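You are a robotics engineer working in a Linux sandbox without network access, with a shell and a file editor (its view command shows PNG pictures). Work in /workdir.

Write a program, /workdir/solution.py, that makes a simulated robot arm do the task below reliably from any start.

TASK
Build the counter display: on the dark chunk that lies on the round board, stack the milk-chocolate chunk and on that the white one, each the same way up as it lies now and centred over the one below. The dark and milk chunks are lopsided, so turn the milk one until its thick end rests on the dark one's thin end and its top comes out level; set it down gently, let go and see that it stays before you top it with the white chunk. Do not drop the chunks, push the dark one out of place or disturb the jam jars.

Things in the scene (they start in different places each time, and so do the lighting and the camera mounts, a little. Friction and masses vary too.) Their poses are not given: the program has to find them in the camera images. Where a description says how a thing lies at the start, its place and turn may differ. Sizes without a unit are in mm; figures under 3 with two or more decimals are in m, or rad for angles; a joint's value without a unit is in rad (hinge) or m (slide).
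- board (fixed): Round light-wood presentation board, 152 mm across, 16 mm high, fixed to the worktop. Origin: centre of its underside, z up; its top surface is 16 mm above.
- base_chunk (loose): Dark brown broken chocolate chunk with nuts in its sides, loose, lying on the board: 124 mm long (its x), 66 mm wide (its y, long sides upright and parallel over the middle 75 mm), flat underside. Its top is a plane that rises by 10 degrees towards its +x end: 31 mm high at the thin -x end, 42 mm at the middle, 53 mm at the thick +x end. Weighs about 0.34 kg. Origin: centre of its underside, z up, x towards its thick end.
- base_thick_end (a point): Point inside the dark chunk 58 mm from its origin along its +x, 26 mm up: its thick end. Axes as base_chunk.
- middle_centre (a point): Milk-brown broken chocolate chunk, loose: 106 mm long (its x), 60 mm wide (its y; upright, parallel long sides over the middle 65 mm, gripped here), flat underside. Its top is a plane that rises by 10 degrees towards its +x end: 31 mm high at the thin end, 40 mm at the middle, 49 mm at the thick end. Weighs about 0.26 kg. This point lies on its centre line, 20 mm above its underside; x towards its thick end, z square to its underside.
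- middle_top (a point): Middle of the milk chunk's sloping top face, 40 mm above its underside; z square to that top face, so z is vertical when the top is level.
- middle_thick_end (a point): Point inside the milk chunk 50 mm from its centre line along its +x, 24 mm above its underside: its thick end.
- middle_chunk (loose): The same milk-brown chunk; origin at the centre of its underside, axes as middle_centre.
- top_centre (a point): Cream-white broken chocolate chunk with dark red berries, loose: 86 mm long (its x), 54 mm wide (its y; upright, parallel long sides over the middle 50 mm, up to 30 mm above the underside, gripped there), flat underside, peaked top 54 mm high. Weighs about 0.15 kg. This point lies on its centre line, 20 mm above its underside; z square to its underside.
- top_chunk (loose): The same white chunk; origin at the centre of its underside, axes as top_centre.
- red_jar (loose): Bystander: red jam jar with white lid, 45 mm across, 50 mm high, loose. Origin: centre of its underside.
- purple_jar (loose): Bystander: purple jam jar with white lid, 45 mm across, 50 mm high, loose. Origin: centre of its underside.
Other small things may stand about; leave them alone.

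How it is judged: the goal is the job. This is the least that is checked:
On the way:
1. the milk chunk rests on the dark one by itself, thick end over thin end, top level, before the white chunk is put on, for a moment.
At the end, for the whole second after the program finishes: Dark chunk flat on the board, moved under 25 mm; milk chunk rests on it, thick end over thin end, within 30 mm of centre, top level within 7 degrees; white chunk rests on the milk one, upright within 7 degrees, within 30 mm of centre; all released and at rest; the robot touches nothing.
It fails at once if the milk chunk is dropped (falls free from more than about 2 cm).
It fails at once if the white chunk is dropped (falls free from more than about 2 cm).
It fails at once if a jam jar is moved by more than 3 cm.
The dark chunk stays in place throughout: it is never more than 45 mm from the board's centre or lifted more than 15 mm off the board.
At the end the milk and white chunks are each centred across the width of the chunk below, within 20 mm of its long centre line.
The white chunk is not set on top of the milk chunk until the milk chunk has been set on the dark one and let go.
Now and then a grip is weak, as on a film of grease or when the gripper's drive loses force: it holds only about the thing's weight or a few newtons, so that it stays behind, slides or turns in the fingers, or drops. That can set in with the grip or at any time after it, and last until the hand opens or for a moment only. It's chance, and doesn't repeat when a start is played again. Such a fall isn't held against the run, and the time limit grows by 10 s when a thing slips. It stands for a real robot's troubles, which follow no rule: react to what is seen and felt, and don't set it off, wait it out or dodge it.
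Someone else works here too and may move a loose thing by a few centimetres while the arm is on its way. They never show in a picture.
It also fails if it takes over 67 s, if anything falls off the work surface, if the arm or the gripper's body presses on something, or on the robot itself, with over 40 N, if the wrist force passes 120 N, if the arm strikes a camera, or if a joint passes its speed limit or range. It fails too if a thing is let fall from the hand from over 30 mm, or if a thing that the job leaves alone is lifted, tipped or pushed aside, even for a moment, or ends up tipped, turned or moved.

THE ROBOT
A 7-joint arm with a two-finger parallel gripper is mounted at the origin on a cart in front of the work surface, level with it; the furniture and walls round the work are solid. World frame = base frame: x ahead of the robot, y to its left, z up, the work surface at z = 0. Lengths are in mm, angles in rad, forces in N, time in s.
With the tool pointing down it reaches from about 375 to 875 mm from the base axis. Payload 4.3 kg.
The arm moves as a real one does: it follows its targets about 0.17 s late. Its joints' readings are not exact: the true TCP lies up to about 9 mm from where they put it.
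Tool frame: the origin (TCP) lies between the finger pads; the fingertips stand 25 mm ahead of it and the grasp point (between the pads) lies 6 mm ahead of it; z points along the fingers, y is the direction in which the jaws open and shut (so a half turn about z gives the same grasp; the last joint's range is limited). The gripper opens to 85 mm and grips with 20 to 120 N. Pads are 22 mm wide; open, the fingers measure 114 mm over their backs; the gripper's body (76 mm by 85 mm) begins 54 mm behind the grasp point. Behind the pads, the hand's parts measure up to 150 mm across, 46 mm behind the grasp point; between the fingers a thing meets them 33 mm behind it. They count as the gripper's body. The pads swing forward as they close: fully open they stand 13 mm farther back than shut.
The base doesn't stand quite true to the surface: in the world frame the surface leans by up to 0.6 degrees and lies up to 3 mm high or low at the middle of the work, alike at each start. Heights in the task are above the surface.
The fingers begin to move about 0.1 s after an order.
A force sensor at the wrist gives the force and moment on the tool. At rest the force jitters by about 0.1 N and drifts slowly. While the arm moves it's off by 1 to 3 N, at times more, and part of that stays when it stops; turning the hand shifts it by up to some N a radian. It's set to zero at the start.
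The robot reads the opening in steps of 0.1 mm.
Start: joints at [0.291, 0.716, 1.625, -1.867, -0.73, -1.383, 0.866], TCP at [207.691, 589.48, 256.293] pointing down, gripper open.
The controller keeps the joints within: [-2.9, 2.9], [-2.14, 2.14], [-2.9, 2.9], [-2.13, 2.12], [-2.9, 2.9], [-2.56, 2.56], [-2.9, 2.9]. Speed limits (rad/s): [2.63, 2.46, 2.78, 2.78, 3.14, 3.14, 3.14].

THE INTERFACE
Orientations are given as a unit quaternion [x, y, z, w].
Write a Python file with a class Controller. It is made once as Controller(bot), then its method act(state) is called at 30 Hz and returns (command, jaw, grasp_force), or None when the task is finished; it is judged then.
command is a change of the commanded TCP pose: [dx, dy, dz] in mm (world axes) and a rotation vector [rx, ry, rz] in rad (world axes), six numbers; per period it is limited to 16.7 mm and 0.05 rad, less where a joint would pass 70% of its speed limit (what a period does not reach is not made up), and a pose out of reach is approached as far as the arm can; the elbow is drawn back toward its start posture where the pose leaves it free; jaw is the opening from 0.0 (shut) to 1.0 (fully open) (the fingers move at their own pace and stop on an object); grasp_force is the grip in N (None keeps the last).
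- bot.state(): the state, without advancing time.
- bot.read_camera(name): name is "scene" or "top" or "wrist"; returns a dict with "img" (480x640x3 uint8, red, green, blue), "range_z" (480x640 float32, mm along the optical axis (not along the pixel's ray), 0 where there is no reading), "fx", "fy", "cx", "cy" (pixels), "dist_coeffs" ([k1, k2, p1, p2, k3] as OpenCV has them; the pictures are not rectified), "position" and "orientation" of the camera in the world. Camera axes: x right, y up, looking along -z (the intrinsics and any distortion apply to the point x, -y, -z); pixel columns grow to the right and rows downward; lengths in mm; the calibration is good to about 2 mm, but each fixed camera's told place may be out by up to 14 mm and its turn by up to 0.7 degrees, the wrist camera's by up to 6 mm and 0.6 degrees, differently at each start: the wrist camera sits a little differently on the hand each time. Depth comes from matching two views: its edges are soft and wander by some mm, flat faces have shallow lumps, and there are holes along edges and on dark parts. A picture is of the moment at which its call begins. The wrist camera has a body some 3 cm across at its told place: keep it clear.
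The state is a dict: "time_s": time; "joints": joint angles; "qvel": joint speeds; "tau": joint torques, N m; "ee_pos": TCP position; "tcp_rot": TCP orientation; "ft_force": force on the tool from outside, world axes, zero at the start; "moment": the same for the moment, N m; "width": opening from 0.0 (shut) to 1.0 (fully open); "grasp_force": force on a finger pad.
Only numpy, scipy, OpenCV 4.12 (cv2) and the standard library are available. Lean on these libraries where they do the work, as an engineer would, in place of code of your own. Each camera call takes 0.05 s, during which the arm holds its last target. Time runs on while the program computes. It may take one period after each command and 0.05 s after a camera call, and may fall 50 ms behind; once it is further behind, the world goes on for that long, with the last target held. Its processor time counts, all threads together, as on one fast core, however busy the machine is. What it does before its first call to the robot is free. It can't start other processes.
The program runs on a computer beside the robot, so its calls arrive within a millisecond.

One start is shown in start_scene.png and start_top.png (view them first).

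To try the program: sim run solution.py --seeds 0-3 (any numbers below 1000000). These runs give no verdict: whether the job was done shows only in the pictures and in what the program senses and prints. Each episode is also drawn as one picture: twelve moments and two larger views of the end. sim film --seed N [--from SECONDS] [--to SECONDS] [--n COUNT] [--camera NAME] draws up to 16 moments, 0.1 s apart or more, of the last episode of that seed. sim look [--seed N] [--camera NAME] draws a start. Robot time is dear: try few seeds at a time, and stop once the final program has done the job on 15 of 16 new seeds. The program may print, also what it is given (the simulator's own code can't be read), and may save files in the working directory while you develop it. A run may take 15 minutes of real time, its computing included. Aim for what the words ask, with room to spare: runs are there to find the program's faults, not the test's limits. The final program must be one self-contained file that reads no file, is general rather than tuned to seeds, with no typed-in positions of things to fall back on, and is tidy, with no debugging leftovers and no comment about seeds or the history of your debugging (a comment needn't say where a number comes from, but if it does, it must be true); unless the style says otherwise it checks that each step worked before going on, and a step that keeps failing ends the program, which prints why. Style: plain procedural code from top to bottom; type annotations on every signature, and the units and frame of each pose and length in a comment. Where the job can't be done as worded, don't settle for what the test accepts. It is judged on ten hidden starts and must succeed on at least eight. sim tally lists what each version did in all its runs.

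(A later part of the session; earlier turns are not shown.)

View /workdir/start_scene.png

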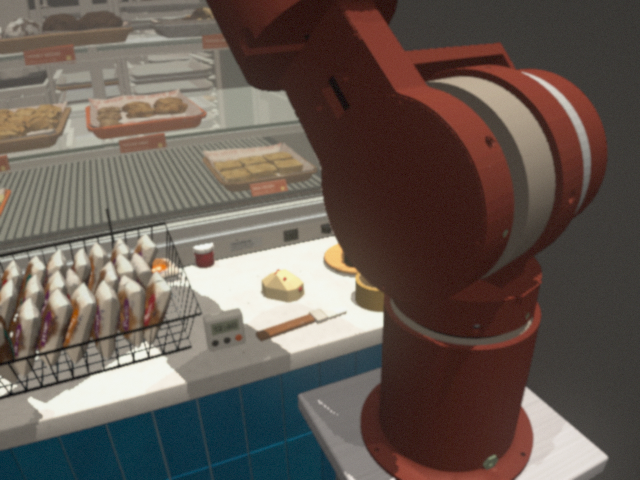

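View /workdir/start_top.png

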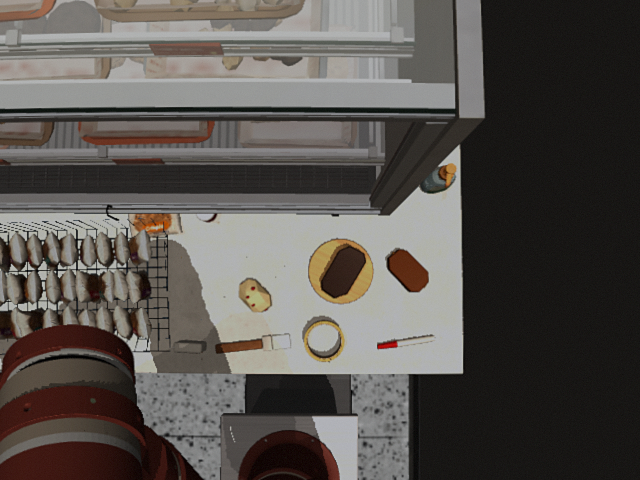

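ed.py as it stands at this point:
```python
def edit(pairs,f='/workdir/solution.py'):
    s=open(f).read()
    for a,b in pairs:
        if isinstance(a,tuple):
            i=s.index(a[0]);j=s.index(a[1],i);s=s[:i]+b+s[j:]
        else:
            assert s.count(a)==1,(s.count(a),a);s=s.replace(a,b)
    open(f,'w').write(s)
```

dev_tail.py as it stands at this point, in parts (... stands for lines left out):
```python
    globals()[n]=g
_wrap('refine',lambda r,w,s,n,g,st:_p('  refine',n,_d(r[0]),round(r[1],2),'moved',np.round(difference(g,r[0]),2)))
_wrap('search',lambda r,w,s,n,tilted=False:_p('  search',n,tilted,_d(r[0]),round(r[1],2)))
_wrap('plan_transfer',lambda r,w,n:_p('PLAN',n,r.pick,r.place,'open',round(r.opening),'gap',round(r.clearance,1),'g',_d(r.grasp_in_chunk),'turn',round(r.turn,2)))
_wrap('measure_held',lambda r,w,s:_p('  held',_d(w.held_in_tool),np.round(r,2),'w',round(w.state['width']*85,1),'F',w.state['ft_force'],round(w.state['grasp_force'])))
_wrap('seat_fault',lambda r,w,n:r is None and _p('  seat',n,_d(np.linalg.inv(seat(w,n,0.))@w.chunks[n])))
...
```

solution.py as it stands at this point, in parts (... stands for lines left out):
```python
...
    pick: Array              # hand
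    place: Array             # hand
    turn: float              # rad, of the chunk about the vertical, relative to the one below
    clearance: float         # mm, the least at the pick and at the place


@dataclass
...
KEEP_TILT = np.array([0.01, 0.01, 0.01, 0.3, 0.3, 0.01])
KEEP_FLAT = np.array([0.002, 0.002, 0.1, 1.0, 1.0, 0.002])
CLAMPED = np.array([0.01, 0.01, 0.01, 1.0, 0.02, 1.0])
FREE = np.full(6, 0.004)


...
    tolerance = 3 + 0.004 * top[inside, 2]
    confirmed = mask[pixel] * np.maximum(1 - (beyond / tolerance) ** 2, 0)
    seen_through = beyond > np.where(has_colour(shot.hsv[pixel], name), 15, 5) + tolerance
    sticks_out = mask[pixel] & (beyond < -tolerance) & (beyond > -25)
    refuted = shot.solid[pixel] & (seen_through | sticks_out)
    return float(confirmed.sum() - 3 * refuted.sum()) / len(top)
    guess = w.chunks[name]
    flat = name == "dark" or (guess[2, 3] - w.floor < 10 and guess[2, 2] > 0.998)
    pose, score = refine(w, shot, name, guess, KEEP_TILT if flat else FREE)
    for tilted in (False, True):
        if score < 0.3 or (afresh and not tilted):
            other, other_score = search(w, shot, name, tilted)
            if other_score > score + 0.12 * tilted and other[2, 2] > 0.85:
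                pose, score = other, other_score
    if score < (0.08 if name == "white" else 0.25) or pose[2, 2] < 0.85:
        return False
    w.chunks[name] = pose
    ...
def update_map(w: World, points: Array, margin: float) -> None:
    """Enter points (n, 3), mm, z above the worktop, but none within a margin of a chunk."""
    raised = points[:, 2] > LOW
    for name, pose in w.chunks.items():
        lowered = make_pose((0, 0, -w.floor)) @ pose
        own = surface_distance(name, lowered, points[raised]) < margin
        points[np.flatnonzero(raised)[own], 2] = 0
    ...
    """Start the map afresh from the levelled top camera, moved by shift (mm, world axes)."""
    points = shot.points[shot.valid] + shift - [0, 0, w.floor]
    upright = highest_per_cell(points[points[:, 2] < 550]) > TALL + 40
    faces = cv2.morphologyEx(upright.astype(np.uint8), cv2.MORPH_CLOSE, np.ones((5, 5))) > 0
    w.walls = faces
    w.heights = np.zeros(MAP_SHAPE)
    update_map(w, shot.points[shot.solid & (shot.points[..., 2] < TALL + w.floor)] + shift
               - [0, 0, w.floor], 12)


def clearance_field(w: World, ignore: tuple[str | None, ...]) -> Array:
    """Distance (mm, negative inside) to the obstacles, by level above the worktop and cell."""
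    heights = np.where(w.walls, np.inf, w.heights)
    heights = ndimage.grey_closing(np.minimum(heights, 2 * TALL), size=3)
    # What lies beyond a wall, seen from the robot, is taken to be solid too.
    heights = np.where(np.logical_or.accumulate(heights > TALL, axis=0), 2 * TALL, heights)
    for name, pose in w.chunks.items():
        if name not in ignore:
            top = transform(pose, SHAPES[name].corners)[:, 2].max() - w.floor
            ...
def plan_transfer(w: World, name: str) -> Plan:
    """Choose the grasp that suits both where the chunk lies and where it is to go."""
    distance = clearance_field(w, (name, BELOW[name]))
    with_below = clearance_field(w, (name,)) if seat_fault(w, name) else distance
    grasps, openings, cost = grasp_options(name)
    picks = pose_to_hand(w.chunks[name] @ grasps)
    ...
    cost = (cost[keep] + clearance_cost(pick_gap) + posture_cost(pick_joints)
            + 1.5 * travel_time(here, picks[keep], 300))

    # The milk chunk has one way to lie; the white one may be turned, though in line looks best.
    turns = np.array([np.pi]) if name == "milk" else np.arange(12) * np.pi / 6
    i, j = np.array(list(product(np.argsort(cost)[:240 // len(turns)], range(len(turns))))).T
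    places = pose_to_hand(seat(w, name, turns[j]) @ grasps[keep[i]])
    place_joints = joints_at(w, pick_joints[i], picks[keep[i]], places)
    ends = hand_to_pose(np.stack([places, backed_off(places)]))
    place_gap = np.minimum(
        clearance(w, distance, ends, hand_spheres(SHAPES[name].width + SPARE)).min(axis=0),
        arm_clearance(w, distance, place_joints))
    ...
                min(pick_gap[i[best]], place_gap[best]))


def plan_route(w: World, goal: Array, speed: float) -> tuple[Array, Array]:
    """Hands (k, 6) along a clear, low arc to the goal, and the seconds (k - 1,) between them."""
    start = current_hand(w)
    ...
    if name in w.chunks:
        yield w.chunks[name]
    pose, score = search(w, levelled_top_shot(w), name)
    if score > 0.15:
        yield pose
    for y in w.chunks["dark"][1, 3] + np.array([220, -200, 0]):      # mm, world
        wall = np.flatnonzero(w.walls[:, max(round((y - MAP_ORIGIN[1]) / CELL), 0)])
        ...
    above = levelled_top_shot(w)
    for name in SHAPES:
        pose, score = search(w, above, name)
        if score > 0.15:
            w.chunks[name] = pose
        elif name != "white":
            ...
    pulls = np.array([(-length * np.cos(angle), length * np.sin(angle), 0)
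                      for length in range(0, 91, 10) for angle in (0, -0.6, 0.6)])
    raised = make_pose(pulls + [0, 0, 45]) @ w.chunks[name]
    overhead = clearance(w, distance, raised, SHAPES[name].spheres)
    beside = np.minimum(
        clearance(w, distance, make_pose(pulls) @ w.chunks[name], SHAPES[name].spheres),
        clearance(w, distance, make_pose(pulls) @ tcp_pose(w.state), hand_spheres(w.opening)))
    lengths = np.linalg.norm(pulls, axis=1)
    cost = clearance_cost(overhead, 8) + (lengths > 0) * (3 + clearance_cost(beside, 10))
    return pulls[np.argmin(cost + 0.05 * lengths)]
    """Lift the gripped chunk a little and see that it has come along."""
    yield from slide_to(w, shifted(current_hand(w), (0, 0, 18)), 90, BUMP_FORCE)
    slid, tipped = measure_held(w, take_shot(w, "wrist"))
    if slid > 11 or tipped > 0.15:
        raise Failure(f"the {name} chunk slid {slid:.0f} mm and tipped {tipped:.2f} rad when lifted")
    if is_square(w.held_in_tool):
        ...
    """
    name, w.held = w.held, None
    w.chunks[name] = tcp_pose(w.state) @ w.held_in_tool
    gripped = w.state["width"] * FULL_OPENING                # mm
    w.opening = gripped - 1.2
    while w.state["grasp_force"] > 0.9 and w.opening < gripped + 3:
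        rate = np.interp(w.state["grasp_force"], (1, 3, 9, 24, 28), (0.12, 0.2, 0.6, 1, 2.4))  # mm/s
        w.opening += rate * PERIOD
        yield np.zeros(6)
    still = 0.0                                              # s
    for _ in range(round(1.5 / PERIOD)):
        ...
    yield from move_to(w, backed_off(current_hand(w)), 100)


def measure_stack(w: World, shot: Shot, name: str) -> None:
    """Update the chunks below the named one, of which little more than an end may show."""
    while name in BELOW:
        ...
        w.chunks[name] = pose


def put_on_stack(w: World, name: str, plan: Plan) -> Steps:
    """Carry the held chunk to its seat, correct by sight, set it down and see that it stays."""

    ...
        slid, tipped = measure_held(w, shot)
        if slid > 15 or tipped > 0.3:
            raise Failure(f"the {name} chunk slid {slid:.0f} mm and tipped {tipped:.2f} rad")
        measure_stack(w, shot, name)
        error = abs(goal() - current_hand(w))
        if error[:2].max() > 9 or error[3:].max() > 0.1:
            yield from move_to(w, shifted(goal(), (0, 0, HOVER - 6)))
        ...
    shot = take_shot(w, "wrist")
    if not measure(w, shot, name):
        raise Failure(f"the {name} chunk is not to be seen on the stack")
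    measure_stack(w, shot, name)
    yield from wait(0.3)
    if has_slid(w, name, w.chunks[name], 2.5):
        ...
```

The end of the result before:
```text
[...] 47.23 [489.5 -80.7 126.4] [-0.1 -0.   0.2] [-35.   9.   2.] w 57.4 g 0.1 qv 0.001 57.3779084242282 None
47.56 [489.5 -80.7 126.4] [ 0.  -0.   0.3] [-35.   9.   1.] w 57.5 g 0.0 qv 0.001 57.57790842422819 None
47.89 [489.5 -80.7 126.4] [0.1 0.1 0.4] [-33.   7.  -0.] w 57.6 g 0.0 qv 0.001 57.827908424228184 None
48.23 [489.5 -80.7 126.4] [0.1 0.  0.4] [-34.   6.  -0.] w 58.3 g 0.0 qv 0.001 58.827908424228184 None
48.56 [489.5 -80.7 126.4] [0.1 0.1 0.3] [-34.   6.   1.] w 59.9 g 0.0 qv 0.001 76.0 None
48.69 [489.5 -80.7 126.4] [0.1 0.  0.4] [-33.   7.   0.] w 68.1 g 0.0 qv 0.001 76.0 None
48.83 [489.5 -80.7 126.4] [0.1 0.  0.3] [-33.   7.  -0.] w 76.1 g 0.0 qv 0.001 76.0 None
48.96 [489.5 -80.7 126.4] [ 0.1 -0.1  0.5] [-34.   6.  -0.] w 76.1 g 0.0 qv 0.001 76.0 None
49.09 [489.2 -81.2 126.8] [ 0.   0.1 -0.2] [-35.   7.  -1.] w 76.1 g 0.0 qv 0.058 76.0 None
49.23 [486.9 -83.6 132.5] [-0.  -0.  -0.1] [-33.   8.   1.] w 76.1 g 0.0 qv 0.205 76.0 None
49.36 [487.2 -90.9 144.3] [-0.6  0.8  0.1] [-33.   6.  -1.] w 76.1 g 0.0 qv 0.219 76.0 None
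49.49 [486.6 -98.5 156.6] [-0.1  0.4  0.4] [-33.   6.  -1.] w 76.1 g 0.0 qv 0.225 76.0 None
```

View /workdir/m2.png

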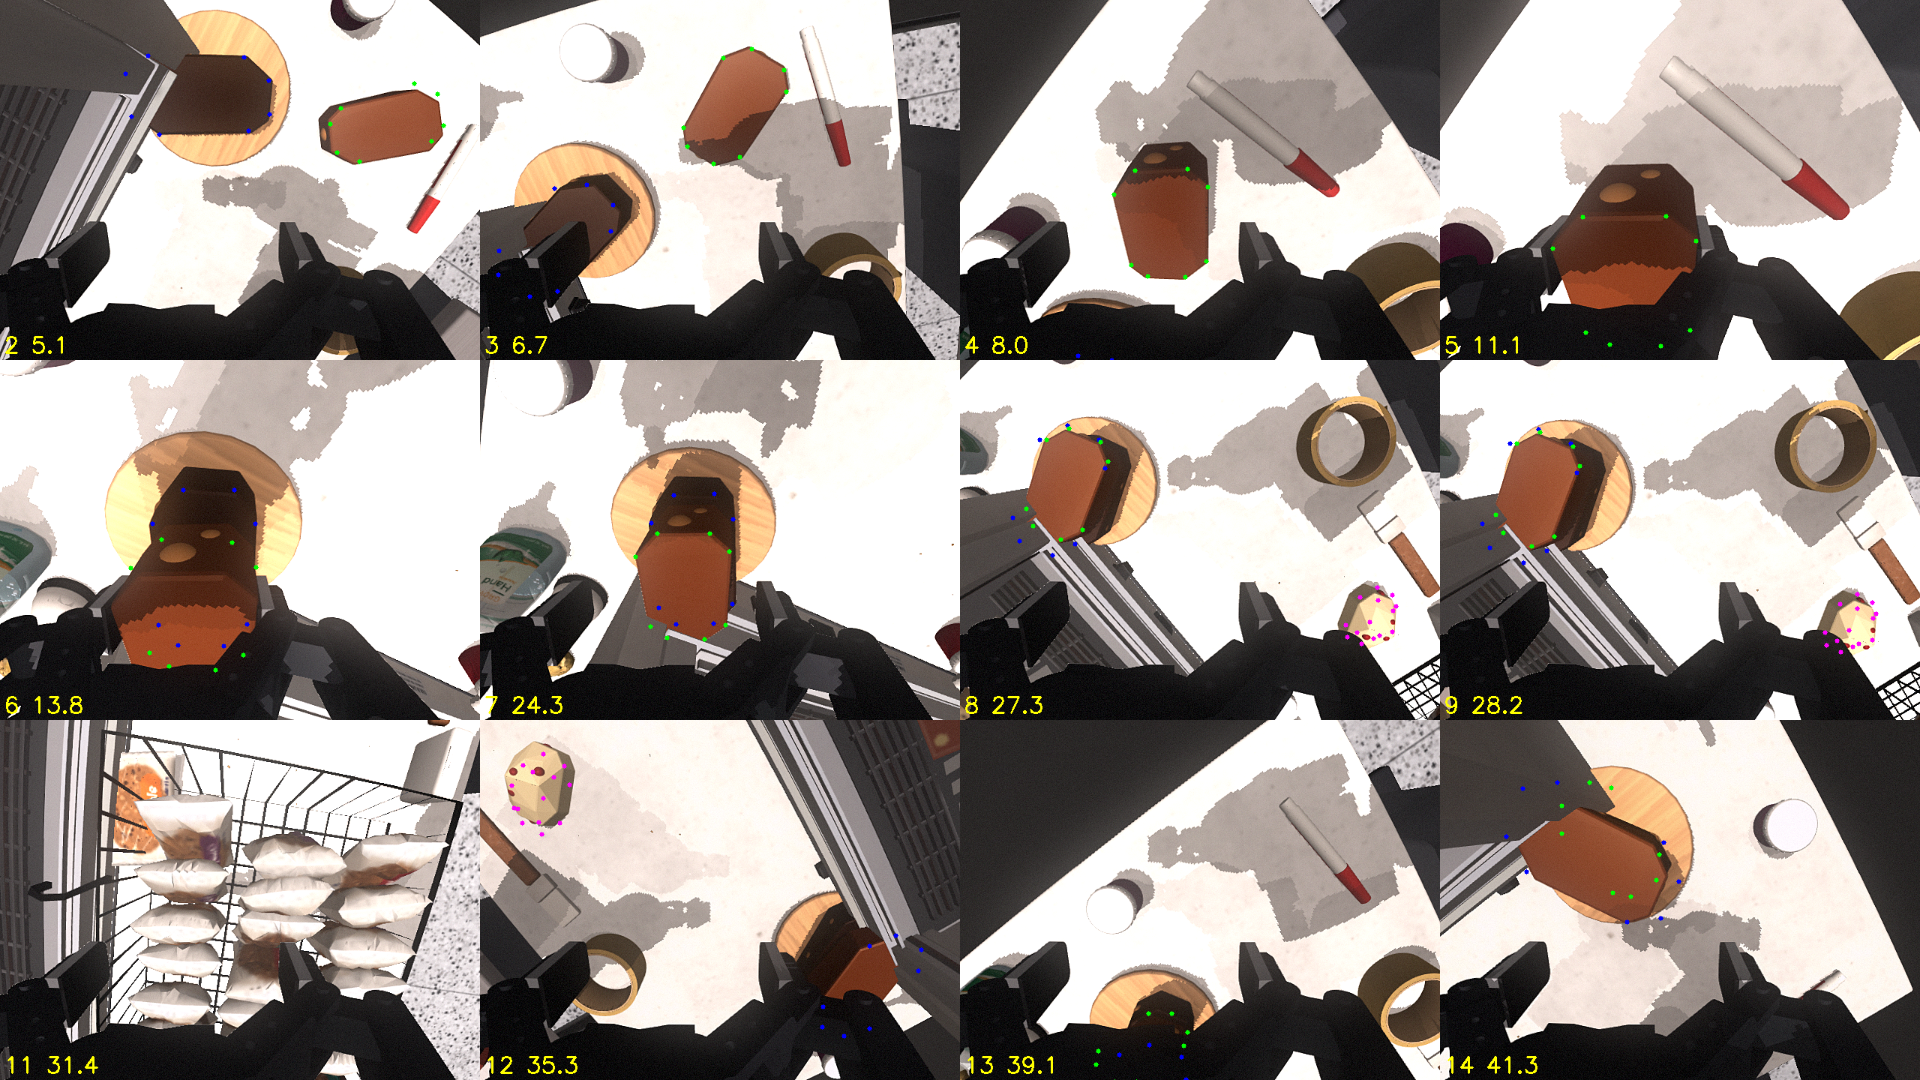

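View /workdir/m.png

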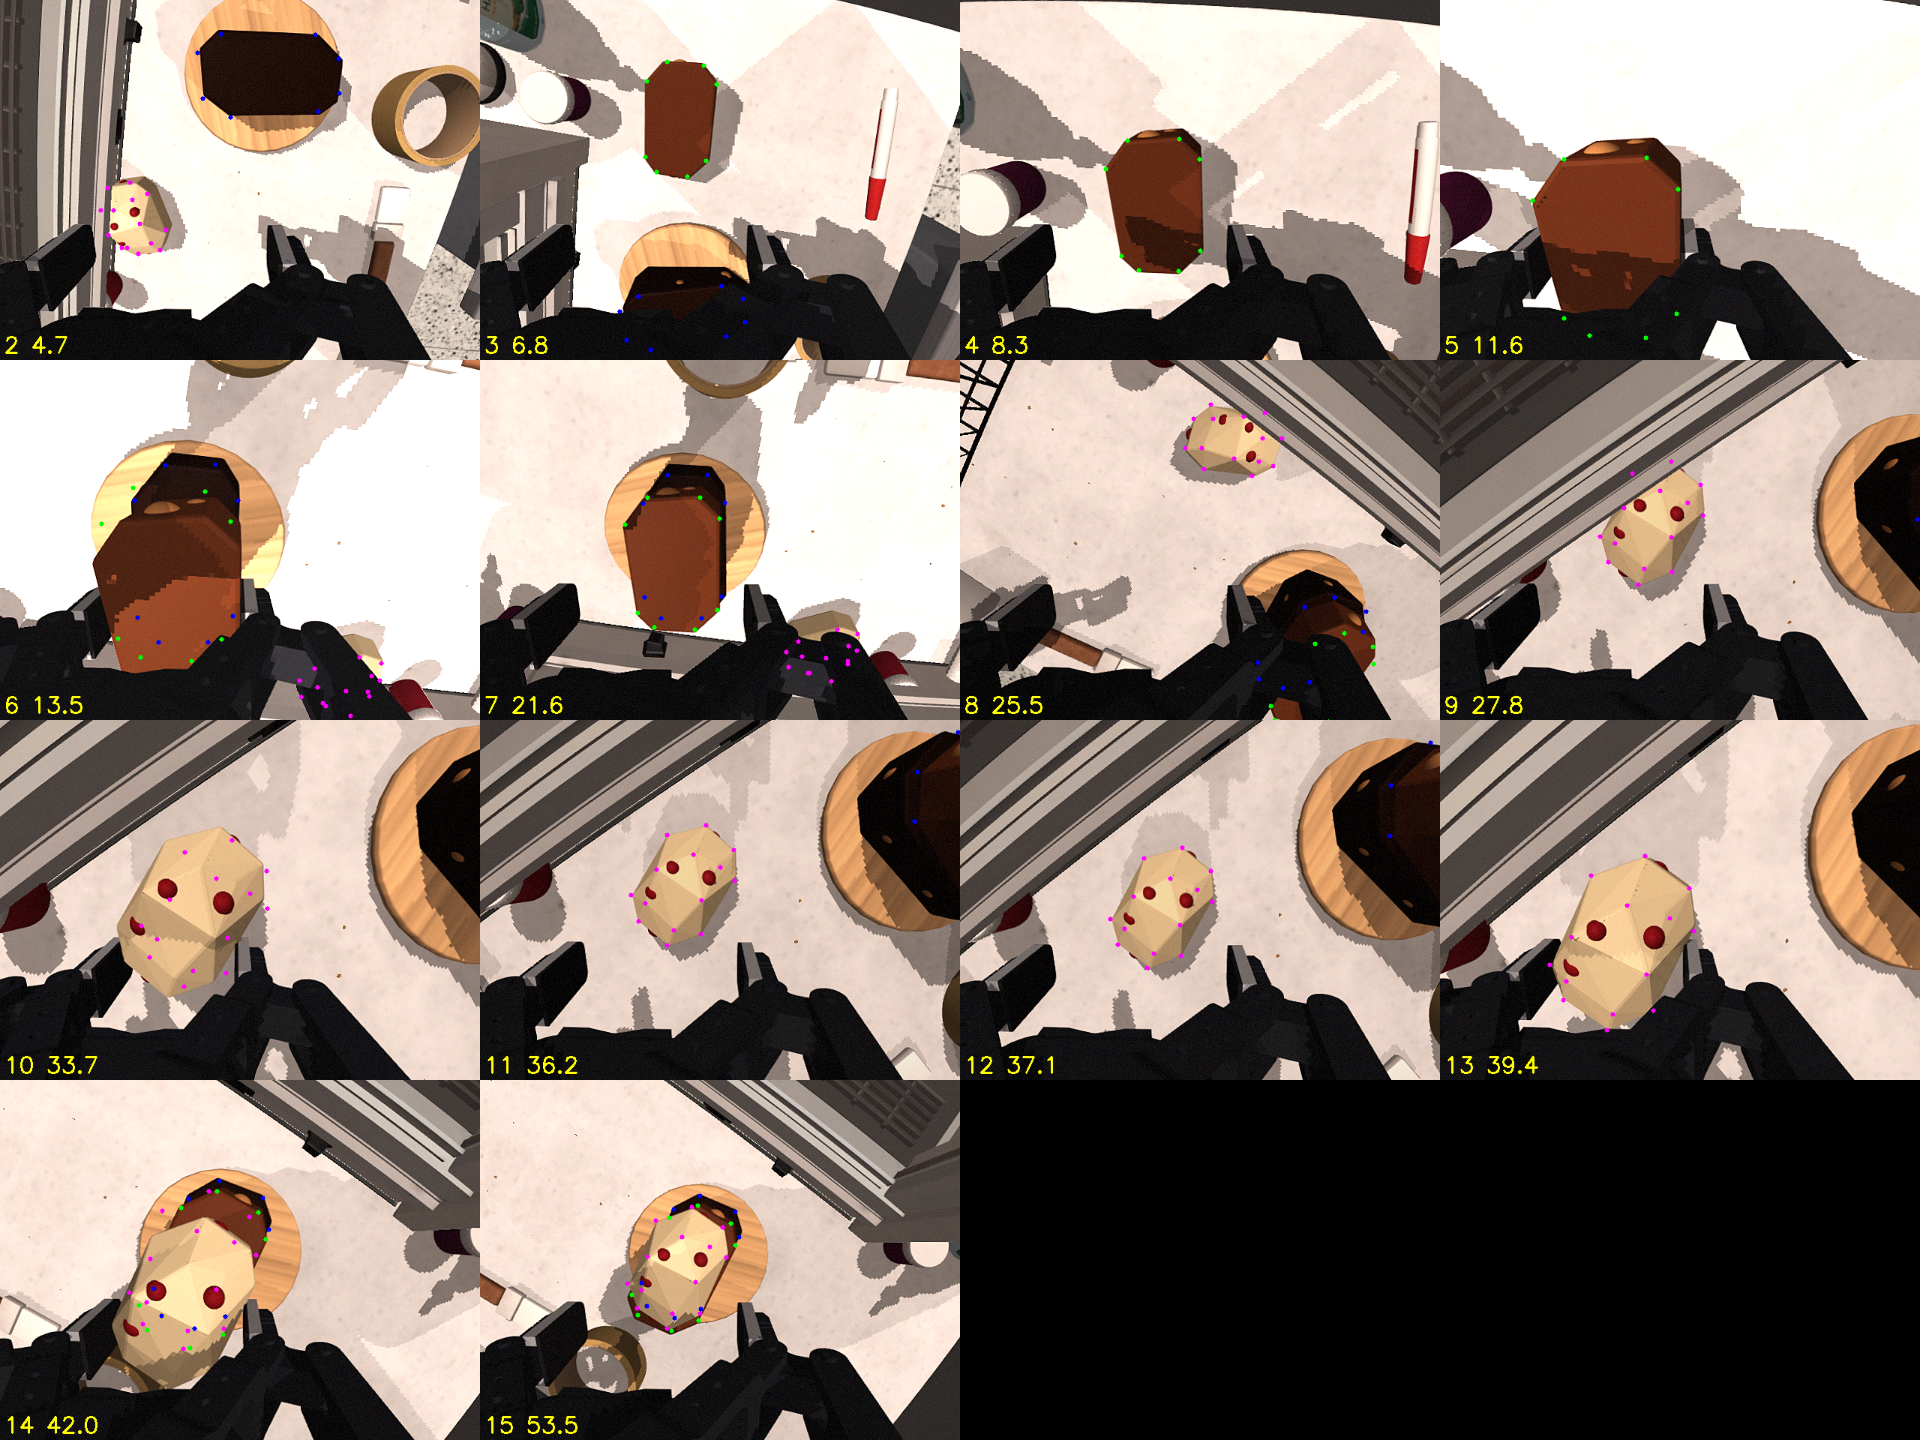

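```bash
cd /workdir; python - <<'E'
from ed import edit
edit([
("sticks_out = mask[pixel] & (beyond < -tolerance) & (beyond > -25)","sticks_out = mask[pixel] & (beyond < -tolerance) & (beyond > -25) & (name != \"dark\")"),
("    for tilted in (False, True):\n        if score < 0.3","    for tilted in (False,) if name == \"dark\" else (False, True):\n        if score < 0.3"),
("if score < (0.08 if name == \"white\" else 0.25) or","if score < (0.08 if name == \"white\" else 0.3) or"),
("""    if score > 0.15:
        yield pose""","""    if score > (0.15 if name == "white" else 0.45):
        yield pose"""),
("FREE = np.full(6, 0.004)","KEEP_TURN = np.array([0.025, 0.025, 0.025, 1.0, 1.0, 0.5])\nFREE = np.full(6, 0.004)"),
(("def measure_stack","def put_on_stack"),'''def measure_stack(w: World, shot: Shot, name: str) -> bool:
    """Update the chunks below the named one, of which little more than an end may show.

    False if the picture shows that the one directly below is no longer where it was.
    """
    below = BELOW[name]
    pose, score = refine(w, shot, below, w.chunks[below], KEEP_TURN)
    if score < -0.03:
        return False
    w.chunks[below] = pose
    if below in BELOW:
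        measure_stack(w, shot, below)
    return True


'''),
("""        measure_stack(w, shot, name)
        error""","""        if not measure_stack(w, shot, name):
            w.doubtful.add(BELOW[name])
            raise Failure(f"the {BELOW[name]} chunk is no longer where it was")
        error"""),
("""    while w.state["grasp_force"] > 0.9 and w.opening < gripped + 3:
        rate = np.interp(w.state["grasp_force"], (1, 3, 9, 24, 28), (0.12, 0.2, 0.6, 1, 2.4))  # mm/s
        w.opening += rate * PERIOD
""","""    for elapsed in np.arange(0, 5, PERIOD):
        squeeze = w.state["grasp_force"]
        if squeeze < 0.9:
            break
        rate = np.interp(squeeze, (1, 3, 9, 24, 28), (0.12, 0.2, 0.6, 1, 2.4))       # mm/s
        # A grip on the chunk's corners is springier, and takes more opening to ease.
        w.opening += rate * PERIOD * np.interp(elapsed, (1.5, 2.5), (1, 4))
"""),
("""    gripped = w.state["width"] * FULL_OPENING                # mm
    w.opening = gripped - 1.2
""","""    w.opening = w.state["width"] * FULL_OPENING - 1.2
"""),
("    if slid > 11 or tipped > 0.15:","    if slid > (11 if is_square(w.held_in_tool) else 18) or tipped > 0.15:"),
(("def clearance_field","    for name, pose in w.chunks.items():\n        if name not in ignore"),'''def clearance_field(w: World, ignore: tuple[str | None, ...], furniture: bool = True) -> Array:
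    """Distance (mm, negative inside) to the obstacles, by level above the worktop and cell.

    The chunks named in ignore are left out, and so are the walls and their ledges unless furniture.
    """
    if furniture:
        # What lies beyond a wall, seen from the robot, is taken to be solid too.
        heights = np.where(np.logical_or.accumulate(w.walls, axis=0), 2 * TALL, w.heights)
    else:
        near_wall = cv2.dilate(w.walls.astype(np.uint8), np.ones((15, 15))) > 0
        heights = np.where(near_wall & (w.heights > LEDGE), 0, w.heights)
    heights = ndimage.grey_closing(heights, size=3)
'''),
("LOW = 8.0  ","LEDGE = 58.0                                 # mm; anything higher beside a wall is part of it\nLOW = 8.0  "),
("""    faces = cv2.morphologyEx(upright.astype(np.uint8), cv2.MORPH_CLOSE, np.ones((5, 5))) > 0
    w.walls = faces
""","""    faces = cv2.morphologyEx(upright.astype(np.uint8), cv2.MORPH_CLOSE, np.ones((5, 5)))
    _, labels, stats, _ = cv2.connectedComponentsWithStats(faces)
    w.walls = (faces > 0) & (stats[labels, cv2.CC_STAT_AREA] > 30)
"""),
(("    with_below = clearance_field","    # The milk chunk has one way"),'''    loose = clearance_field(w, (name,) if seat_fault(w, name) else (name, BELOW[name]), False)
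    grasps, openings, cost = grasp_options(name)
    picks = pose_to_hand(w.chunks[name] @ grasps)
    pick_gap, loose_gap = np.zeros((2, len(picks)))
    for opening in np.unique(openings):
        same = openings == opening
        ends = hand_to_pose(np.stack([picks[same], backed_off(picks[same])]))
        pick_gap[same] = clearance(w, distance, ends, hand_spheres(opening)).min(axis=0)
        loose_gap[same] = clearance(w, loose, ends, hand_spheres(opening)).min(axis=0)
    cost += clearance_cost(pick_gap) + clearance_cost(loose_gap, 10) + 20 * np.maximum(-loose_gap, 0)
    keep = np.argsort(cost)[:200]
    here = current_hand(w)
    pick_joints = joints_at(w, w.state["joints"], here, picks[keep])
    arm_gap = arm_clearance(w, distance, pick_joints)
    cost = (cost[keep] + 2 * clearance_cost(arm_gap) + posture_cost(pick_joints)
            + 1.5 * travel_time(here, picks[keep], 300))

'''),
(("    place_gap = np.minimum(","def plan_route"),'''    place_gap = clearance(w, distance, ends, hand_spheres(SHAPES[name].width + SPARE)).min(axis=0)
    cost = (cost[i] + clearance_cost(place_gap) + posture_cost(place_joints)
            + 2 * clearance_cost(arm_clearance(w, distance, place_joints))
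            + 8 * np.linalg.norm(places[:, 4:], axis=1) + 14 * abs(np.sin(turns[j]))
            + 1.5 * travel_time(picks[keep[i]], places, 300))
    best = np.argmin(cost)
    option = keep[i[best]]
    return Plan(grasps[option], openings[option], picks[option], places[best], turns[j[best]],
                min(pick_gap[option], place_gap[best]), loose_gap[option])


'''),
("    clearance: float         # mm, the least at the pick and at the place\n","    gap: float               # mm, the hand's least clearance at the pick and at the place\n    loose_gap: float         # mm, its least clearance from loose things at the pick\n"),
("""    beside = np.minimum(
        clearance(w, distance, make_pose(pulls) @ w.chunks[name], SHAPES[name].spheres),
        clearance(w, distance, make_pose(pulls) @ tcp_pose(w.state), hand_spheres(w.opening)))
""","""    loose = clearance_field(w, (name,), furniture=False)
    beside = np.minimum(
        clearance(w, loose, make_pose(pulls) @ w.chunks[name], SHAPES[name].spheres),
        clearance(w, loose, make_pose(pulls) @ tcp_pose(w.state), hand_spheres(w.opening)))
"""),
("""    overhead = clearance(w, distance, raised, SHAPES[name].spheres)
""","""    overhead = clearance(w, distance, raised, SHAPES[name].spheres)
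    if overhead[0] > 5:
        return np.zeros(3)
"""),
])
edit([("round(r.clearance,1)","round(r.gap,1),round(r.loose_gap,1)")],'dev_tail.py')
E
cat > dev.sh <<'E'
cat solution.py dev_tail.py > dev.py; sim run dev.py --seeds $1 > out.txt; grep -v "refine\|search.*False\|  *[0-9.]* move.*\]$\|to be moved\|drawn" out.txt | cut -c1-200
E
bash dev.sh 9,21,32,46,14,0
```

```text
seed 9: ran (46.24 s, 1.69 s of it while the program computed)
  peaks (forces smoothed over 0.04 s; joint_speed as a share of its limit): {'wrist_N': 33.7, 'joint_speed': 0.56}; upsets: ['middle_chunk was moved 22 mm at 6.0 s']
  printed:
    /workdir/dev.py:589: RuntimeWarning: overflow encountered in multiply
      levels.append(CELL * (cv2.distanceTransform(free, cv2.DIST_L2, 5)
      2.5 PLAN milk [ 433.74 -278.39   30.85   -2.22    0.13   -0.1 ] [ 582.51 -207.68   85.62   -2.62    0.17   -0.3 ] open 85 gap 14.4 20.1 g [16.7  0.  31.9] yaw 0.0 tilt 9.7 turn 3.14
      5.1 PLAN milk [ 415.83 -295.04   27.53   -2.22    0.13   -0.1 ] [ 565.33 -225.63   83.13   -2.55    0.19   -0.29] open 85 gap 11.2 24.6 g [16.7  0.  31.9] yaw 0.0 tilt 9.7 turn 3.14
      6.7 PLAN milk [ 392.12 -298.27   28.58   -2.37    0.11   -0.11] [ 565.33 -225.63   83.13   -2.55    0.19   -0.29] open 85 gap 11.2 26.1 g [16.7  0.  31.9] yaw 0.0 tilt 9.7 turn 3.14
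     11.1   held [-12.7   5.7  34.1] yaw 0.0 tilt 9.4 [5.92 0.01] w 59.5 F [-2.14  0.95 -2.54] 33
     13.8   held [-10.7   0.2  37.9] yaw 0.0 tilt 12.4 [4.13 0.05] w 59.1 F [-1.81  0.86 -3.06] 38
     23.5   seat milk [-3.1 -4.  -0.1] yaw -178.8 tilt 0.4
     23.5 PLAN white [398.13 129.62  23.22   0.63  -0.21   0.28] [ 572.16 -220.48  122.81   -3.06    0.03   -0.35] open 84 gap 17.1 32.0 g [ 3.4  0.  31.4] yaw 0.0 tilt 20.1 turn 5.76
     26.0 PLAN white [407.52 132.27  32.83   0.72  -0.23   0.26] [ 572.16 -220.48  122.81   -3.06    0.03   -0.35] open 84 gap 17.1 32.0 g [ 3.4  0.  31.4] yaw 0.0 tilt 20.1 turn 5.76
     31.8   held [ 6.3 -1.3 30.3] yaw 0.0 tilt 20.1 [1.41 0.  ] w 53.1 F [-0.48 -0.33 -1.38] 32
     36.1   held [ 6.4  0.1 30.2] yaw 0.0 tilt 20.0 [0.15 0.  ] w 53.1 F [-1.54  1.17 -1.58] 32
     44.9   seat milk [-3.3 -4.1 -0.1] yaw -178.7 tilt 0.5
     44.9   seat white [ 0.6  1.3 -0.1] yaw -31.1 tilt 0.8
    the display stands
     44.9 END d/r217205.pkl shift -4.4
seed 21: stopped at 67.00 s: out of time (67.0 s, 3.84 s of it while the program computed)
  peaks (forces smoothed over 0.04 s; joint_speed as a share of its limit): {'wrist_N': 30.6, 'joint_speed': 0.56}
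  printed:
    /workdir/dev.py:589: RuntimeWarning: overflow encountered in multiply
      levels.append(CELL * (cv2.distanceTransform(free, cv2.DIST_L2, 5)
      2.4 PLAN milk [ 540.45 -277.7    31.12    2.27   -0.13   -0.11] [489.4   53.71  85.68  -0.81  -0.    -0.  ] open 85 gap 28.0 28.0 g [ 1.3  0.  31.9] yaw 180.0 tilt 9.7 turn 3.14
      4.3 PLAN milk [ 534.08 -297.45   31.36    2.27   -0.13   -0.11] [482.6   34.34  88.93  -0.82  -0.01  -0.01] open 85 gap 27.3 29.9 g [ 1.3  0.  31.9] yaw 180.0 tilt 9.7 turn 3.14
      6.7 PLAN milk [ 528.78 -287.62   27.64    2.29   -0.13   -0.12] [482.6   34.34  88.93  -0.82  -0.01  -0.01] open 85 gap 26.2 30.5 g [ 1.3  0.  31.9] yaw 180.0 tilt 9.7 turn 3.14
     11.2   held [ 6.6  0.7 31.3] yaw 180.0 tilt 9.8 [1.01 0.  ] w 59.3 F [ 0.16 -0.41 -2.53] 33
     14.3   held [ 6.7  0.3 31.4] yaw 180.0 tilt 9.9 [0.34 0.  ] w 59.3 F [-0.22 -0.5  -2.21] 33
     23.1   seat milk [-0.1  2.1 -0.6] yaw 179.9 tilt 0.9
     23.1 PLAN white [607.39 125.17  32.38   3.18   0.01  -0.18] [463.9   46.09 128.76   2.32  -0.13  -0.11] open 84 gap -1.6 21.3 g [25.8  0.  31.8] yaw 0.0 tilt 10.3 turn 0.0
     25.4 PLAN white [604.34 116.68  32.56   3.43   0.05  -0.17] [464.68  46.51 128.75   1.82  -0.18  -0.03] open 85 gap -22.9 4.1 g [25.6 -0.9 31.8] yaw -28.6 tilt 10.3 turn 0.0
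    the white chunk has moved by 10 mm
     28.1 PLAN white [598.61 119.5   29.61   3.37   0.08  -0.34] [493.13  12.1  128.05  -1.33   0.34   0.1 ] open 81 gap -1.1 -1.1 g [19.  -1.6 31.4] yaw -28.6 tilt 20.1 turn 3.14
    the arm stays 7 mm and 0.01 rad short of its goal
     40.0   seat milk [-0.1  2.1 -0.6] yaw 179.9 tilt 0.9
     40.0 PLAN white [597.51 118.87  30.81   0.19   0.09  -0.49] [493.46  10.78 127.43   1.82   0.48   0.13] open 85 gap -0.4 -0.4 g [20.2 -2.3 30.8] yaw 151.4 tilt 28.6 turn 3.14
     43.3 PLAN white [604.38 114.67  32.49   3.39   0.09  -0.34] [464.28  48.1  128.31   1.82  -0.34  -0.08] open 85 gap -16.4 21.5 g [27.  -1.6 31.4] yaw -28.6 tilt 20.1 turn 0.0
    the white chunk has moved by 11 mm
     46.5 PLAN white [592.52 113.65  28.92   0.22   0.11  -0.49] [498.89   4.91 127.38   1.82   0.48   0.13] open 85 gap 3.9 3.9 g [28.2 -2.3 30.8] yaw 151.4 tilt 28.6 turn 3.14
    the white chunk has moved by 10 mm
     49.9 PLAN white [595.04 108.72  32.01   0.29   0.14  -0.48] [462.82  48.99 127.71  -1.07  -0.44  -0.23] open 85 gap 5.2 8.4 g [-28.6   1.2  30.8] yaw -14.3 tilt 28.6 turn 3.14
    the arm stays 7 mm and 0.01 rad short of its goal
     61.0   seat milk [-0.1  2.1 -0.6] yaw 179.9 tilt 0.9
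     61.0 PLAN white [596.36 109.49  32.1    3.44   0.1   -0.33] [499.36   6.55 127.99  -1.08   0.31   0.18] open 85 gap 5.5 10.9 g [-27.3   0.8  31.4] yaw 165.7 tilt 20.1 turn 0.0
     63.2 PLAN white [604.43 112.32  31.84   0.29   0.14  -0.48] [498.89   4.91 127.38   1.82   0.48   0.13] open 85 gap -23.2 30.1 g [28.2 -2.3 30.8] yaw 151.4 tilt 28.6 turn 3.14
seed 32: ran (64.73 s, 3.09 s of it while the program computed)
  peaks (forces smoothed over 0.04 s; joint_speed as a share of its limit): {'wrist_N': 40.48, 'joint_speed': 0.56}
  printed:
    /workdir/dev.py:589: RuntimeWarning: overflow encountered in multiply
      levels.append(CELL * (cv2.distanceTransform(free, cv2.DIST_L2, 5)
      2.4 PLAN milk [ 489.29 -244.58   32.5     1.91   -0.16   -0.06] [457.49 -70.42  88.48  -0.1   -0.    -0.  ] open 85 gap 32.0 32.0 g [ 1.3  0.  31.9] yaw 180.0 tilt 9.7 turn 3.14
      5.0 PLAN milk [ 488.   -271.18   31.96    1.91    0.      0.  ] [453.86 -97.9   87.97   0.04   0.01  -0.17] open 85 gap 32.0 32.0 g [ 3.  0. 32.] yaw 180.0 tilt 0.0 turn 3.14
      6.9 PLAN milk [ 485.57 -271.87   28.18    1.93   -0.07   -0.03] [454.65 -97.86  88.08   0.04   0.01  -0.09] open 85 gap 32.0 32.0 g [ 2.2  0.  32. ] yaw 180.0 tilt 4.6 turn 3.14
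     10.7   held [ 3.6  0.  30.8] yaw -180.0 tilt 4.4 [0.11 0.  ] w 59.3 F [ 0.88 -0.19 -1.31] 34
     12.9   held [ 3.8 -0.  30.8] yaw -180.0 tilt 4.4 [0.21 0.  ] w 59.3 F [-0.77  0.74 -2.78] 34
     20.8   seat milk [ 1.   0.1 -0.5] yaw 179.3 tilt 0.5
     20.8 PLAN white [582.21 114.7   28.57   3.14   0.    -0.18] [ 483.74 -105.5   128.37    0.03    0.      0.19] open 72 gap 3.0 3.0 g [-25.8   0.   31.8] yaw 180.0 tilt 10.3 turn 0.0
     23.1   search white True [628.8 104.2  -1.6] yaw 13.9 tilt 3.1 0.27
     23.1 PLAN white [603.1   97.53  30.39   3.19   0.02  -0.35] [471.62 -82.63 128.25   0.83  -0.25   0.24] open 75 gap -6.8 6.2 g [-27.3   0.8  31.4] yaw 165.7 tilt 20.1 turn 1.05
     26.1   search white True [622.8 101.7  -3.2] yaw 20.8 tilt 6.4 0.25
    the white chunk has moved by 4 mm
     26.1 PLAN white [604.36  98.65  31.39   3.07  -0.03  -0.35] [458.75 -79.26 128.39   1.1   -0.3    0.17] open 81 gap 3.0 5.1 g [27.  -1.6 31.4] yaw -28.6 tilt 20.1 turn 4.71
     27.2   search white True [623.  101.   -3.1] yaw 20.8 tilt 9.3 0.28
     33.1   held [-13.4   8.9  38.5] yaw -28.4 tilt 19.5 [4.63 0.07] w 55.2 F [ 0.63  0.99 -0.39] 30
    the white chunk does not sit in the fingers as it should
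     42.4   seat milk [ 1.   0.1 -0.5] yaw 179.3 tilt 0.5
     42.4 PLAN white [558.34 102.89  32.29   3.52   0.     0.  ] [ 465.96 -106.06  128.67    0.03    0.01    0.01] open 84 gap 19.4 26.4 g [ 8.  0. 32.] yaw 0.0 tilt 0.0 turn 3.14
     44.2 PLAN white [554.27  99.37  31.87   3.46   0.     0.  ] [ 465.96 -106.06  128.67    0.03    0.01    0.01] open 84 gap 19.8 27.8 g [-8.  0. 32.] yaw 180.0 tilt 0.0 turn 0.0
     49.0   held [-8.9  0.4 31.3] yaw 180.0 tilt 0.1 [0.48 0.  ] w 53.1 F [ 1.39  1.39 -0.48] 32
     53.0   held [-7.5 -0.  33.7] yaw 180.0 tilt 4.3 [2.5  0.08] w 52.8 F [-0.37  0.94 -1.01] 39
     63.4   seat milk [ 0.5  0.4 -0.9] yaw 179.2 tilt 0.5
     63.4   seat white [-2.2  0.4  0. ] yaw -0.9 tilt 0.5
    the display stands
     63.4 END d/r217230.pkl shift -0.5
seed 46: ran (58.38 s, 2.4 s of it while the program computed)
  peaks (forces smoothed over 0.04 s; joint_speed as a share of its limit): {'wrist_N': 19.52, 'joint_speed': 0.56}
  printed:
    /workdir/dev.py:589: RuntimeWarning: overflow encountered in multiply
      levels.append(CELL * (cv2.distanceTransform(free, cv2.DIST_L2, 5)
      2.4 PLAN milk [ 513.29 -299.16   31.83   -1.33    0.     -0.  ] [ 543.59 -122.52   89.21   -2.79    0.06   -0.16] open 85 gap 15.7 26.3 g [ 3.  0. 32.] yaw 0.0 tilt 0.0 turn 3.14
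      4.5 PLAN milk [ 508.38 -302.16   29.95   -1.33    0.     -0.  ] [ 538.3  -126.83   86.83   -2.68    0.08   -0.17] open 85 gap 16.7 25.5 g [ 3.  0. 32.] yaw 0.0 tilt 0.0 turn 3.14
      6.4 PLAN milk [ 510.56 -303.55   28.47   -1.26   -0.08   -0.02] [ 539.01 -126.48   86.95   -2.68    0.05   -0.1 ] open 85 gap 24.1 28.0 g [ 2.2  0.  32. ] yaw 0.0 tilt 4.6 turn 3.14
     12.4   held [-4.9  2.  31.5] yaw -0.0 tilt 4.6 [2.2 0. ] w 59.3 F [ 0.98 -0.38 -2.08] 33
     14.4   held [-4.6  0.2 31.5] yaw -0.0 tilt 4.5 [0.33 0.  ] w 59.3 F [ 0.71 -1.27 -2.46] 33
     22.6   seat milk [-0.2 -1.7 -0.6] yaw -179.0 tilt 1.2
     22.6 PLAN white [583.64  97.63  29.95   3.3    0.03  -0.18] [ 503.17 -123.96  125.35    2.59   -0.1    -0.15] open 85 gap 8.9 10.6 g [25.6 -0.9 31.8] yaw -28.6 tilt 10.3 turn 5.76
     26.0 PLAN white [582.96 100.    31.1    3.38   0.04  -0.17] [ 503.17 -123.96  125.35    2.59   -0.1    -0.15] open 85 gap 5.1 32.0 g [-25.6   0.9  31.8] yaw 151.4 tilt 10.3 turn 2.62
    the white chunk has moved by 15 mm
     29.1 PLAN white [571.92  90.36  28.88  -2.66   0.08  -0.16] [ 505.56 -137.44  125.37   -2.92    0.04   -0.17] open 85 gap 11.0 11.0 g [-25.7   0.4  31.8] yaw 165.7 tilt 10.3 turn 3.14
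    the white chunk slipped out of the fingers
     39.0   seat milk [-0.2 -1.7 -0.6] yaw -179.0 tilt 1.2
     39.0 PLAN white [575.42  82.3   28.87  -2.61   0.18  -0.3 ] [ 503.96 -137.8   124.94   -2.92    0.07   -0.33] open 85 gap 5.1 5.1 g [-27.3   0.8  31.4] yaw 165.7 tilt 20.1 turn 3.14
     44.2   held [-18.    3.4  38.5] yaw 163.8 tilt 18.4 [4.16 0.03] w 49.3 F [ 0.39 -1.   -1.59] 30
     46.7   held [-18.    3.5  38.5] yaw 163.6 tilt 18.5 [0.23 0.01] w 49.3 F [ 0.39 -0.86 -2.3 ] 30
     57.0   seat milk [-1.2 -0.9 -0.5] yaw -178.8 tilt 1.1
     57.0   seat white [0.3 1.2 0.1] yaw -179.6 tilt 0.6
    the display stands
     57.0 END d/r217212.pkl shift -2.0
seed 14: ran (40.32 s, 2.03 s of it while the program computed)
  peaks (forces smoothed over 0.04 s; joint_speed as a share of its limit): {'wrist_N': 22.97, 'joint_speed': 0.56}
  printed:
    /workdir/dev.py:589: RuntimeWarning: overflow encountered in multiply
      levels.append(CELL * (cv2.distanceTransform(free, cv2.DIST_L2, 5)
      2.5 PLAN milk [469.66 134.17  29.94   0.98  -0.     0.  ] [467.47 -39.98  89.21   0.83   0.13  -0.12] open 85 gap 32.0 32.0 g [ 3.  0. 32.] yaw 180.0 tilt 0.0 turn 3.14
      4.6 PLAN milk [474.37 111.97  27.33   0.98  -0.     0.  ] [471.12 -62.38  86.27   0.75   0.13  -0.13] open 85 gap 32.0 32.0 g [ 3.  0. 32.] yaw 180.0 tilt 0.0 turn 3.14
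      6.1 PLAN milk [476.98 106.63  30.93   0.77  -0.     0.01] [471.12 -62.38  86.27   0.75   0.13  -0.13] open 85 gap 32.0 32.0 g [ 3.  0. 32.] yaw 180.0 tilt 0.0 turn 3.14
     10.8   held [ 5.8  1.9 32.1] yaw -180.0 tilt 0.1 [2.14 0.  ] w 59.4 F [ 0.16  0.45 -1.7 ] 33
     12.4   held [ 5.6 -0.2 32. ] yaw -180.0 tilt 0.1 [0.25 0.  ] w 59.4 F [-0.11  0.34 -2.7 ] 33
     19.9   seat milk [-7.1 -3.  -0.3] yaw 179.2 tilt 0.7
     19.9 PLAN white [ 582.63 -230.18   26.53   -2.56    0.19   -0.29] [460.65 -75.33 124.9   -2.66   0.17  -0.3 ] open 85 gap 10.4 10.6 g [-11.3   0.8  31.4] yaw 165.7 tilt 20.1 turn 3.14
     22.4 PLAN white [ 578.76 -226.32   25.93   -2.69    0.22   -0.45] [460.12 -76.94 124.28  -2.41   0.34  -0.37] open 84 gap 15.4 15.4 g [-12.8   0.   30.8] yaw 180.0 tilt 28.6 turn 3.14
     30.1   held [ 1.3  0.9 33.6] yaw 180.0 tilt 27.7 [2.22 0.02] w 53.1 F [ 0.42  0.28 -1.26] 32
     31.9   held [ 1.4 -0.  33.6] yaw 180.0 tilt 27.7 [0.05 0.  ] w 53.1 F [ 0.52  0.21 -2.33] 32
     39.0   seat milk [-10.4  -5.5   0.2] yaw 179.6 tilt 0.6
     39.0   seat white [-2.3 -0.8  0.5] yaw -178.9 tilt 0.6
    the display stands
     39.0 END d/r217257.pkl shift -2.8
seed 0: ran (40.2 s, 1.98 s of it while the program computed)
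  peaks (forces smoothed over 0.04 s; joint_speed as a share of its limit): {'wrist_N': 21.81, 'joint_speed': 0.56}
  printed:
    /workdir/dev.py:589: RuntimeWarning: overflow encountered in multiply
      levels.append(CELL * (cv2.distanceTransform(free, cv2.DIST_L2, 5)
      2.5 PLAN milk [ 524.87 -279.46   30.2     0.57    0.     -0.  ] [ 490.47 -108.07   91.51   -0.18   -0.03   -0.17] open 85 gap 19.1 19.1 g [-9.  0. 32.] yaw 180.0 tilt 0.0 turn 3.14
      4.6 PLAN milk [ 524.36 -280.63   27.59    0.57    0.04   -0.07] [ 491.64 -115.32   90.5    -0.08   -0.02   -0.25] open 85 gap 11.0 11.0 g [-19.2  -0.   32. ] yaw 180.0 tilt 4.6 turn 3.14
      6.5 PLAN milk [ 508.61 -297.78   26.7     0.6    -0.      0.01] [ 469.83 -113.59   86.73   -0.08   -0.01   -0.17] open 85 gap 9.2 9.2 g [ 3.  0. 32.] yaw 180.0 tilt 0.0 turn 3.14
     11.4   held [ 2.6  2.2 32. ] yaw -180.0 tilt 0.2 [2.63 0.  ] w 59.4 F [ 1.76 -1.25 -3.24] 33
     13.5   held [ 2.5  0.1 32. ] yaw -180.0 tilt 0.3 [0.12 0.  ] w 59.4 F [ 2.07 -2.19 -2.39] 33
     20.8   seat milk [ 0.6 -0.1 -0.4] yaw -179.3 tilt 0.5
     20.8 PLAN white [557.23 120.9   26.24  -0.86  -0.14  -0.12] [ 461.39 -115.83  127.68    0.18    0.03   -0.17] open 85 gap 7.4 14.5 g [-9.7 -0.4 31.8] yaw 14.3 tilt 10.3 turn 3.14
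     23.2 PLAN white [554.62 121.75  31.13  -0.75  -0.12  -0.13] [ 461.39 -115.83  127.68    0.18    0.03   -0.17] open 85 gap 5.1 10.1 g [-9.7 -0.4 31.8] yaw 14.3 tilt 10.3 turn 3.14
     27.9   held [ 3.4  2.8 33.3] yaw 13.7 tilt 11.2 [0.39 0.01] w 56.8 F [ 2.16 -4.15 -0.87] 31
     30.4   held [ 3.3  2.7 33.3] yaw 13.3 tilt 11.1 [0.07 0.  ] w 56.8 F [ 1.85 -1.69 -1.89] 31
     38.9   seat milk [ 1.1 -1.2 -0. ] yaw -179.3 tilt 0.4
     38.9   seat white [-4.5 -1.1 -0. ] yaw 180.0 tilt 0.1
    the display stands
     38.9 END d/r217261.pkl shift -2.2
6 run
```

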